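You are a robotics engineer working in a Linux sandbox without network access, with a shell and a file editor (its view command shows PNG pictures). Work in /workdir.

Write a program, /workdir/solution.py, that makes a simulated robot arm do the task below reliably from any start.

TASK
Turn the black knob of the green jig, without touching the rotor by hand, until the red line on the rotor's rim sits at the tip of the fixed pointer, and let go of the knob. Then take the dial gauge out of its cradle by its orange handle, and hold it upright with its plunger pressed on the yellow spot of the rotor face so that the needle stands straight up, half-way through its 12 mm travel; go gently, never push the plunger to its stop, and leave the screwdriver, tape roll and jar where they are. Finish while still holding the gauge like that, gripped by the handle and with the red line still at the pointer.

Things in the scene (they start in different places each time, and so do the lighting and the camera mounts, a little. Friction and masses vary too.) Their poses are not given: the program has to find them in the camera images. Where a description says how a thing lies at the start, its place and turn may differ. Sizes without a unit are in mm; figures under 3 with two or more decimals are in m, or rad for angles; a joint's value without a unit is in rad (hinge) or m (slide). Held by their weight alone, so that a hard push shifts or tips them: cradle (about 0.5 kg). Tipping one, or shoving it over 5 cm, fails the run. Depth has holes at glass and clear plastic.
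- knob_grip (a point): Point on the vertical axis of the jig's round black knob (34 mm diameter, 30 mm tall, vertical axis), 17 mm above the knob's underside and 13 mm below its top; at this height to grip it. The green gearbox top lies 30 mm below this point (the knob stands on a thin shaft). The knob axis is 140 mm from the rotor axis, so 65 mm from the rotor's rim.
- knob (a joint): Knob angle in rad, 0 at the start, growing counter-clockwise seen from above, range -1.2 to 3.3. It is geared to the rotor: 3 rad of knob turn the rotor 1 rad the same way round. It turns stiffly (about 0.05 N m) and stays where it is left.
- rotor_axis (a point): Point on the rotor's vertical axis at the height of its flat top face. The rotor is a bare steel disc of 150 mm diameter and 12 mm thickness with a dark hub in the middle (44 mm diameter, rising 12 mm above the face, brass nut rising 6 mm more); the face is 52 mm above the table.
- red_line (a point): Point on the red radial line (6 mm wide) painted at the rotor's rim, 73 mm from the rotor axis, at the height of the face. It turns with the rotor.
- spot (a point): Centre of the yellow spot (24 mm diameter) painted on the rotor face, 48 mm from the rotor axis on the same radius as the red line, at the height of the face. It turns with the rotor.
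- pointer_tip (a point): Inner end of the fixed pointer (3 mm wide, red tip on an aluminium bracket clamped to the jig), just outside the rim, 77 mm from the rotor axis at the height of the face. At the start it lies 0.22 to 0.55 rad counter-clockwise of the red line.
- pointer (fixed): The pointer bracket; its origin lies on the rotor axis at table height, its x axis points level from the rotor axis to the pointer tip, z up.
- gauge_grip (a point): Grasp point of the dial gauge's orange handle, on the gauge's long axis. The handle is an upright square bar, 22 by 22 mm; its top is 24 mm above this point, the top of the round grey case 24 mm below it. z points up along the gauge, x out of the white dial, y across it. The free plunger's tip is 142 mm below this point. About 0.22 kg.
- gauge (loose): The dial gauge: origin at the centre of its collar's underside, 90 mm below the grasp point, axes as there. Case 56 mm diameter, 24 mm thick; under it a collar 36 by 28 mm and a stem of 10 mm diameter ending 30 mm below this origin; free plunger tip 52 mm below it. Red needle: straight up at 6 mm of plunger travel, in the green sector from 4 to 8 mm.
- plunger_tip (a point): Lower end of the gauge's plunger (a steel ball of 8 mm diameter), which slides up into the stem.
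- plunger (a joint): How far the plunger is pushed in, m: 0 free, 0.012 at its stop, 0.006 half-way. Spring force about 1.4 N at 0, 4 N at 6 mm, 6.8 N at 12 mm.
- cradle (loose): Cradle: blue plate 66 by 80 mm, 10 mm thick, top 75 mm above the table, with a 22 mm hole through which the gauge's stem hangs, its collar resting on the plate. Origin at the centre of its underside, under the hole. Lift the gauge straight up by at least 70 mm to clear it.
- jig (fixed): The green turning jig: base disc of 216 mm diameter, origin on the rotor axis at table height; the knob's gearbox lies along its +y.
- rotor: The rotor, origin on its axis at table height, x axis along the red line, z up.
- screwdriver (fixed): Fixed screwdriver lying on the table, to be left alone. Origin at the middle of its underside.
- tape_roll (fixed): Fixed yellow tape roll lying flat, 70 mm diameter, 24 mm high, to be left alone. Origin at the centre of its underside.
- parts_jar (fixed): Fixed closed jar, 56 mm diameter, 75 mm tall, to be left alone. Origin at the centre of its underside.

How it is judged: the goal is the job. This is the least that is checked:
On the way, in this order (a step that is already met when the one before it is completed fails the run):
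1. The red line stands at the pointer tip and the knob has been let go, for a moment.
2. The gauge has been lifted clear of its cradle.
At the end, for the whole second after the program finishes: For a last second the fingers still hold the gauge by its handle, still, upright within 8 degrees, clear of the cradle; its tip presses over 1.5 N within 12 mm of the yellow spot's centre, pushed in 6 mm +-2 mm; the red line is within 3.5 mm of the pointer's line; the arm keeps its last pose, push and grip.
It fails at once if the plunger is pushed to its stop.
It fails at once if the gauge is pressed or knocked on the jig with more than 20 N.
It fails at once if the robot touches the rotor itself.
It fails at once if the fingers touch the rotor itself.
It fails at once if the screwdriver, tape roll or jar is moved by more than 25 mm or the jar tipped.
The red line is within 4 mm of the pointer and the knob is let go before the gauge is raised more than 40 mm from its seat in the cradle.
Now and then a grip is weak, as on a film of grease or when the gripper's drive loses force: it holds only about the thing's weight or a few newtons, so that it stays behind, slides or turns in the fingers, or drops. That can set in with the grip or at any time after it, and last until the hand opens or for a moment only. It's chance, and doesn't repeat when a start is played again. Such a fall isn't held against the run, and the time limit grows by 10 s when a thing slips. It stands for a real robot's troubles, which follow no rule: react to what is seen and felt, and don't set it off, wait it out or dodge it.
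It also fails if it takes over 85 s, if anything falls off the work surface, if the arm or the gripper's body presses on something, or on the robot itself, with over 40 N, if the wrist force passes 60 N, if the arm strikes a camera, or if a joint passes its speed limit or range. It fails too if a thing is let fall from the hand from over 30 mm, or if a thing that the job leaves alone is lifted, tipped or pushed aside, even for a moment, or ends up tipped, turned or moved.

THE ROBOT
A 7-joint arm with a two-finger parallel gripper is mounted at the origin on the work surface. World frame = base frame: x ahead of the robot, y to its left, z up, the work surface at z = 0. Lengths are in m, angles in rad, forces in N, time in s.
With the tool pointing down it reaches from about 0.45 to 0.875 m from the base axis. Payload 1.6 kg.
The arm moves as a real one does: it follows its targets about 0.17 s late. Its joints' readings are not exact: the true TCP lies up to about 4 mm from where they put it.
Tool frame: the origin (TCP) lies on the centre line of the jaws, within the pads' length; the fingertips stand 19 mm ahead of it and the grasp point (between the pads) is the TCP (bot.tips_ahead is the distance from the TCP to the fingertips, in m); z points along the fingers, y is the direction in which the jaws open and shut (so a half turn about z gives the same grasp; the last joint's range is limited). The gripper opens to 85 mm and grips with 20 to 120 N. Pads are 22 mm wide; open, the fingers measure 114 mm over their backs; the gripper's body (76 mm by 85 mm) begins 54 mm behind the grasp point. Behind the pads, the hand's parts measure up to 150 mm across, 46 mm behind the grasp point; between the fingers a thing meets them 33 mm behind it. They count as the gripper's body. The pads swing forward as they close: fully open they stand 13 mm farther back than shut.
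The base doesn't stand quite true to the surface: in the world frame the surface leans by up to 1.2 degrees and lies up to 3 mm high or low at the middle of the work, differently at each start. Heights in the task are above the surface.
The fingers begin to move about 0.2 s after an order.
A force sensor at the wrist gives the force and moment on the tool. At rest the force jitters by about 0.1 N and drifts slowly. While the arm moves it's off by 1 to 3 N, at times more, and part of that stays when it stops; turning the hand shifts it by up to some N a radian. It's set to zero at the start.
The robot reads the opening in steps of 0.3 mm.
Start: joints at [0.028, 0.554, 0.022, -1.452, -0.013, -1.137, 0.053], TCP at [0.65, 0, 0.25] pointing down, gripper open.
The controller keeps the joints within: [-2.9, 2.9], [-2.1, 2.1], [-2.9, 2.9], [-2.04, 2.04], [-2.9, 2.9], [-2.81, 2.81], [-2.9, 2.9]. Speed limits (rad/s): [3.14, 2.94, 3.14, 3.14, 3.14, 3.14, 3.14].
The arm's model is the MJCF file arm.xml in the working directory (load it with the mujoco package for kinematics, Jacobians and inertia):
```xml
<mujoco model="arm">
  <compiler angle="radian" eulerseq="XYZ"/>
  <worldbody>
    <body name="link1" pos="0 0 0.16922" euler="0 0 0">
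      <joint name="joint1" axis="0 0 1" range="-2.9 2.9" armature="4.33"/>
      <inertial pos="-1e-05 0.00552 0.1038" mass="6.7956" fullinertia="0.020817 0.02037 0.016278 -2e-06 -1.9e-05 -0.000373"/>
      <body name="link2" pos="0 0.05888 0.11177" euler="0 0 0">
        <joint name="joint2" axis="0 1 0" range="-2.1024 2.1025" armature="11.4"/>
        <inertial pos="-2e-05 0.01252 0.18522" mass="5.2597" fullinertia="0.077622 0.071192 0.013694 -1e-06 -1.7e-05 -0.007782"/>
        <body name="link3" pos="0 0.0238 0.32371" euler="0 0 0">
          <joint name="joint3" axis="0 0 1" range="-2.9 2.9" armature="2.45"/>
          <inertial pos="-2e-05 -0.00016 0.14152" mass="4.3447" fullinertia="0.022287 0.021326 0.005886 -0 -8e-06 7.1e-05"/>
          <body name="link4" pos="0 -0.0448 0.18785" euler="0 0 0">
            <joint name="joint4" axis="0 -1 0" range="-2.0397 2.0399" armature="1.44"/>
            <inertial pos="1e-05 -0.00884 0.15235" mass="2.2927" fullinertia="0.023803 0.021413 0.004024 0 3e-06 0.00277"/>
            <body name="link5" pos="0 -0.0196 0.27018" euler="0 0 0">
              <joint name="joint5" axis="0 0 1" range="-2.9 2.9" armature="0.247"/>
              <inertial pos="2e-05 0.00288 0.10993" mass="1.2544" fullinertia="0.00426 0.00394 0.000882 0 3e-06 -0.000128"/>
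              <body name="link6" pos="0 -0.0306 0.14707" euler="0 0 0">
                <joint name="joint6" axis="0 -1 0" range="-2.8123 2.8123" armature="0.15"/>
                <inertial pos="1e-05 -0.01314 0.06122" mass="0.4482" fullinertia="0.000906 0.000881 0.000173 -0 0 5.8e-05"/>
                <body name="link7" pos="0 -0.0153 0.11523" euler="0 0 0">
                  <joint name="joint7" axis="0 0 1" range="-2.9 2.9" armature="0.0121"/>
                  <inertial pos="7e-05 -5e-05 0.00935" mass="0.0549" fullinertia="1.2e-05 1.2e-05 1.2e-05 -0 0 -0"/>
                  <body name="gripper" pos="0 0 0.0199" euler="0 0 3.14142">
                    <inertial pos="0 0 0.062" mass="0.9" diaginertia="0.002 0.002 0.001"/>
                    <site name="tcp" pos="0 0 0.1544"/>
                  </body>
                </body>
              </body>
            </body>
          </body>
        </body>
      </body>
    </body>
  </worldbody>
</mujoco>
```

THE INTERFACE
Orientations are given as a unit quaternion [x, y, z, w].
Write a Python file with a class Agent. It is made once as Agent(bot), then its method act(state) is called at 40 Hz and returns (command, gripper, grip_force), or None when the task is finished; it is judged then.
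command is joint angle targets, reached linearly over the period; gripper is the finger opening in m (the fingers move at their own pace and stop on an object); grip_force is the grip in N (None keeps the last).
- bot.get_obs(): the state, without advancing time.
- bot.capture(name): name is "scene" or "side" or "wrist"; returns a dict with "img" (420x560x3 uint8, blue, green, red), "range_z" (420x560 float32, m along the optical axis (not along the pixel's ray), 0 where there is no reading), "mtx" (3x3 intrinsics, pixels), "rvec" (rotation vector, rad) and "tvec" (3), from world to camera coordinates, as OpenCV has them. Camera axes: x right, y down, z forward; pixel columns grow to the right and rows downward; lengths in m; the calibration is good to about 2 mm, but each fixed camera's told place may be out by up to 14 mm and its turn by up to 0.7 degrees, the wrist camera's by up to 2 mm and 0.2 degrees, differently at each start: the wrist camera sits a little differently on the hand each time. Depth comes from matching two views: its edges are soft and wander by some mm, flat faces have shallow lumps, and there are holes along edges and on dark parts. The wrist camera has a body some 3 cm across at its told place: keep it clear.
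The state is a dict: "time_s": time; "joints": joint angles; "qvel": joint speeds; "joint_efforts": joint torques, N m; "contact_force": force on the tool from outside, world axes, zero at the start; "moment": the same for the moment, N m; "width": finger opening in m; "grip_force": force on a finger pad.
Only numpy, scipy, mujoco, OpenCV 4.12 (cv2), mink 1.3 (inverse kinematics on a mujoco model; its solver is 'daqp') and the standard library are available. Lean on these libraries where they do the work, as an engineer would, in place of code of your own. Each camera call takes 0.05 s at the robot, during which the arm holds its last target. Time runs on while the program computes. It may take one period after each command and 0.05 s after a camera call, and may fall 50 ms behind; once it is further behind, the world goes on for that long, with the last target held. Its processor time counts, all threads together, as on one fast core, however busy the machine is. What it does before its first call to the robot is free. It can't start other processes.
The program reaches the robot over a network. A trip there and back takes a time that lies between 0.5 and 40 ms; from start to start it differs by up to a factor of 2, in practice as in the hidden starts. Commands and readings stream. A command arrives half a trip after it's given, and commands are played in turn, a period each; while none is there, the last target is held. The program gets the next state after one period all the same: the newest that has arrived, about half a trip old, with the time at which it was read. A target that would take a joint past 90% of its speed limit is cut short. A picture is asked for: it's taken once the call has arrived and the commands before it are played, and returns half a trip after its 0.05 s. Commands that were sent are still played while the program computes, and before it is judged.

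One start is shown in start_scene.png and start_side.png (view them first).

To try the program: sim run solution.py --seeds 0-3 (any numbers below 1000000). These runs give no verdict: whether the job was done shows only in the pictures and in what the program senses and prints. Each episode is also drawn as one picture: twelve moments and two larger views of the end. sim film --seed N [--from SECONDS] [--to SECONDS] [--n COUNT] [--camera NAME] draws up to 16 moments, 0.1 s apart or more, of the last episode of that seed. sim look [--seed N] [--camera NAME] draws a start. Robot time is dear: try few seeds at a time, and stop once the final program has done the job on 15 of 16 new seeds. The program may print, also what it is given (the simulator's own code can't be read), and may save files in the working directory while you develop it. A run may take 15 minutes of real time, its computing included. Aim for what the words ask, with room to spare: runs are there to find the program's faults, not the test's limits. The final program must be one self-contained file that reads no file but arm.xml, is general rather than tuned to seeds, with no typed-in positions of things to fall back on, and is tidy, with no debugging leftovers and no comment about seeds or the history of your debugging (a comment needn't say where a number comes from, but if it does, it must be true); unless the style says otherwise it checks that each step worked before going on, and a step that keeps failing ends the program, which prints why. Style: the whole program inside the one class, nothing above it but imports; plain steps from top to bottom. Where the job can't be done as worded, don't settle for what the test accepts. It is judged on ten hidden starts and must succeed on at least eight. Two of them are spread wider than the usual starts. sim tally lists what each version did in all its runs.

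View /workdir/start_scene.png

View /workdir/start_side.png

```bash
cd /workdir; ls -la; sim --help; sim run --help; sim look --help; nproc; python -V
```

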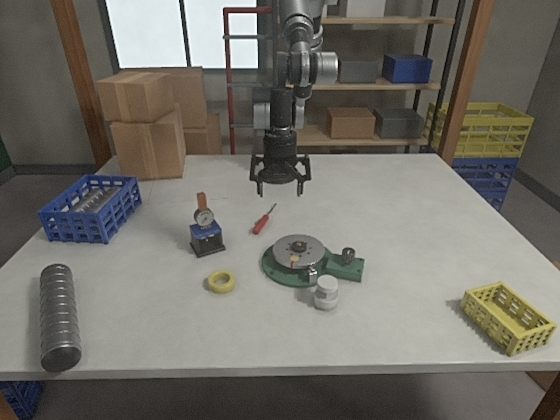

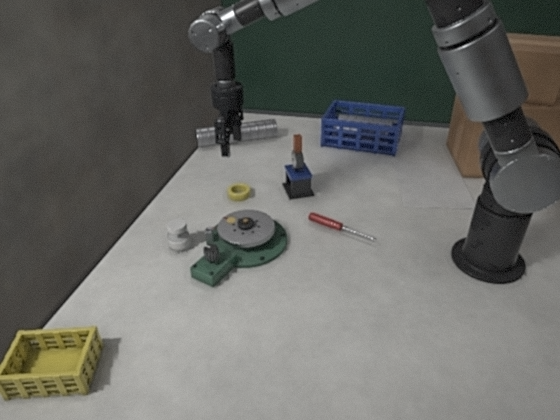

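```text
total 652
drwxr-xr-x  3 agent agent   4096 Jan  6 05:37 .
drwxr-xr-x 23 root  root    4096 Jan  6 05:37 ..
-rw-r--r--  1 agent agent   2410 Jan  1  1970 arm.xml
drwxr-xr-x  2 agent agent   4096 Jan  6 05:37 pics
-rw-r--r--  1 agent agent 323946 Jan  1  1970 start_scene.png
-rw-r--r--  1 agent agent 320750 Jan  1  1970 start_side.png
usage: sim [-h] {run,look,film,tally} ...

positional arguments:
  {run,look,film,tally}

options:
  -h, --help            show this help message and exit
usage: sim run [-h] [--seeds SEEDS] [--film] program

positional arguments:
  program

options:
  -h, --help     show this help message and exit
  --seeds SEEDS
  --film
usage: sim look [-h] [--seed SEED] [--camera CAMERA]

options:
  -h, --help       show this help message and exit
  --seed SEED
  --camera CAMERA
4
Python 3.13.15
```

```bash
cd /workdir; for s in 1 2 3 4 5 6; do sim look --seed $s --camera scene; done; sim look --seed 0 --camera wrist; ls pics
mkdir -p d; cat > probe.py <<'E'
import numpy as np, pickle, time
class Agent:
    def __init__(s, bot): s.bot=bot
    def act(s, st):
        d={n:s.bot.capture(n) for n in ("scene","side","wrist")}
        d['st']=s.bot.get_obs()
        print(d['st'], s.bot.tips_ahead, [a for a in dir(s.bot) if a[0]!='_'])
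        for n in ("scene","side","wrist"): print(n,d[n]['mtx'],d[n]['rvec'],d[n]['tvec'])
        pickle.dump(d,open('d/p_%d.pkl'%(time.time()*1000),'wb'))
E
sim run probe.py --seeds 0; ls d pics
```

```text
picture: /workdir/pics/look_1.png
picture: /workdir/pics/look_2.png
picture: /workdir/pics/look_3.png
picture: /workdir/pics/look_4.png
picture: /workdir/pics/look_5.png
picture: /workdir/pics/look_6.png
picture: /workdir/pics/look_7.png
look_1.png
look_2.png
look_3.png
look_4.png
look_5.png
look_6.png
look_7.png
seed 0: ran (1.46 s)
  peaks (forces smoothed over 0.04 s; joint_speed as a share of its limit): {'wrist_N': 0.01, 'joint_speed': 0.0}
  printed:
    {'time_s': 0.1583, 'joints': array([ 0.02822226,  0.55371503,  0.02246627, -1.45252865, -0.01292085,
           -1.13656399,  0.05279865]), 'qvel': array([-1.23540984e-04, -8.28363609e-06, -4.50039765e-04,  4.75552092e-04,
            9.14470943e-04,  3.45335433e-04,  4.76107725e-04]), 'joint_efforts': array([-6.92692544e-01, -4.56781754e+01, -1.83724041e+00,  1.26360733e+01,
           -5.43539083e-01, -3.07138843e-02, -1.82380303e-03]), 'contact_force': array([-0.1118534 ,  0.06912251, -0.12586294]), 'moment': array([-0.01020882,  0.0063694 , -0.00736334]), 'grip_force': 0.0, 'width': 0.085514} 0.019 ['IKError', 'capture', 'get_obs', 'tips_ahead']
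    scene [[361.16336264   0.         281.17478284]
     [  0.         361.16336264 214.08418676]
     [  0.           0.           1.        ]] [ 1.63846018  1.582363   -0.83184736] [-0.03463646 -0.18777037  1.55844878]
    side [[446.22582193   0.         277.75887301]
     [  0.         446.22582193 200.89486125]
     [  0.           0.           1.        ]] [ 0.39102744 -2.61454319  1.45805389] [0.52070782 0.18495982 1.0734162 ]
    wrist [[297.15406907   0.         279.57117737]
     [  0.         297.15406907 208.75371628]
     [  0.           0.           1.        ]] [-2.06342754  2.06196425  0.30830362] [0.0026813  0.58278787 0.56723237]
1 run
d:
p_1799214177613.pkl

pics:
look_1.png
look_2.png
look_3.png
look_4.png
look_5.png
look_6.png
look_7.png
```

```bash
cd /workdir; python -c "
import cv2,numpy as np
im=[cv2.imread(f'pics/look_{i}.png') for i in range(1,8)]
print([i.shape for i in im])
cv2.imwrite('d/m.png',np.vstack([np.hstack(im[:3]),np.hstack(im[3:6])]))
"; ls . d pics; sim tally
```

View /workdir/d/m.png

View /workdir/pics/look_7.png

```text
[(420, 560, 3), (420, 560, 3), (420, 560, 3), (420, 560, 3), (420, 560, 3), (420, 560, 3), (420, 560, 3)]
.:
arm.xml
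d
pics
probe.py
start_scene.png
start_side.png

d:
m.png
p_1799214177613.pkl

pics:
look_1.png
look_2.png
look_3.png
look_4.png
look_5.png
look_6.png
look_7.png
version 1, probe.py: 1 runs, on seeds 0; peak wrist force 0 N, highest fall 0 mm
The program as it stands hasn't run.
```

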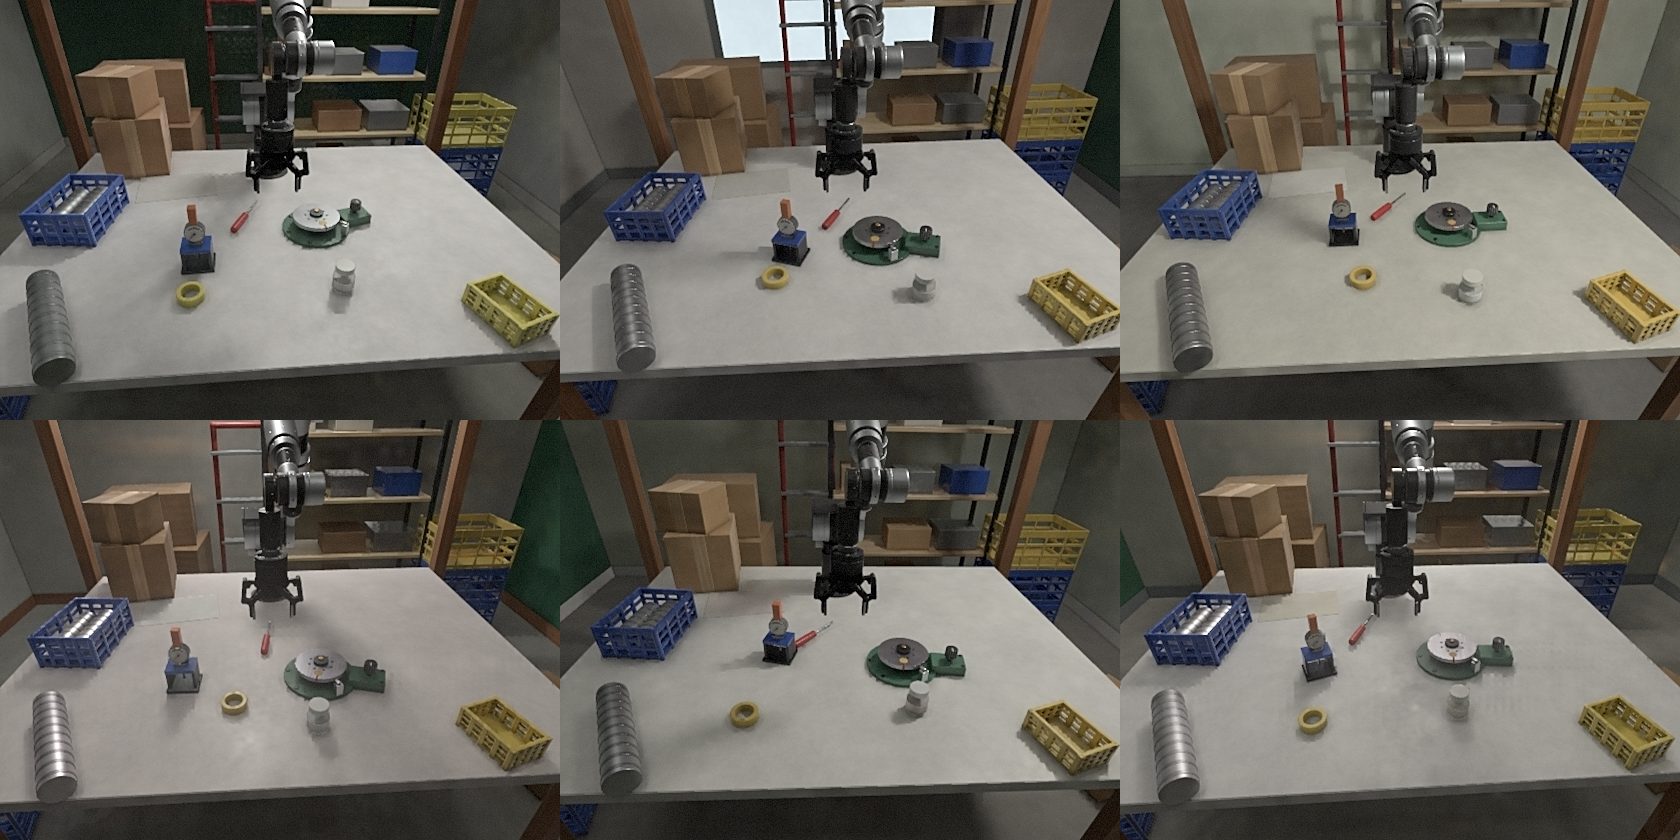

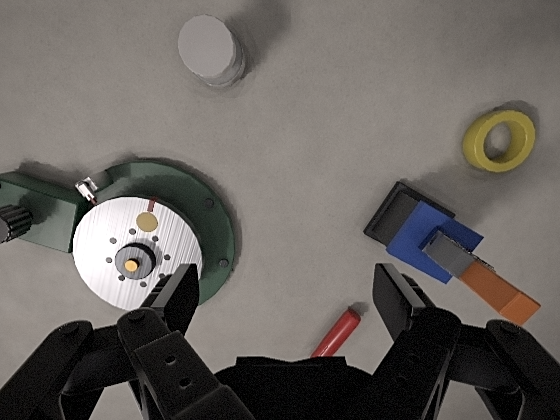

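```bash
cd /workdir; cat > an.py <<'E'
import cv2,numpy as np,pickle,glob,mujoco
np.set_printoptions(precision=4,suppress=True)
d=pickle.load(open(glob.glob('d/p_*')[0],'rb'))
m=mujoco.MjModel.from_xml_path('arm.xml');D=mujoco.MjData(m);D.qpos[:]=d['st']['joints'];mujoco.mj_forward(m,D)
p=D.site_xpos[0];Rt=D.site_xmat[0].reshape(3,3);print(p,Rt)
o=[]
for n in ('scene','side','wrist'):
    c=d[n];R=cv2.Rodrigues(c['rvec'])[0];C=-R.T@c['tvec'];print(n,C,R[2])
    if n=='wrist':print(Rt.T@(C-p),Rt.T@R.T)
    v,u=np.mgrid[:420,:560];P=(np.dstack([u,v,u*0+1])@np.linalg.inv(c['mtx']).T*c['range_z'][...,None])@R+C
    h=cv2.applyColorMap(np.clip((P[...,2]+.02)/.22*255,0,255).astype('u1'),cv2.COLORMAP_TURBO);h[c['range_z']==0]=0
    o.append(np.vstack([c['img'],h]))
cv2.imwrite('d/m.png',np.hstack(o))
E
python an.py
```

View /workdir/d/m.png

```text
[0.6495 0.0001 0.2499] [[ 1.      0.0002 -0.0011]
 [ 0.0002 -1.      0.    ]
 [-0.0011 -0.     -1.    ]]
scene [ 1.4061 -0.0465  0.6971] [-0.8352  0.0512 -0.5476]
side [0.2824 0.9318 0.7138] [ 0.2305 -0.8175 -0.5278]
wrist [0.7229 0.0027 0.3726] [-0.2916  0.0007 -0.9565]
[ 0.0732 -0.0027 -0.1228] [[ 0.0004 -0.9569 -0.2906]
 [ 1.      0.0007 -0.0007]
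 [ 0.0009 -0.2906  0.9569]]
```

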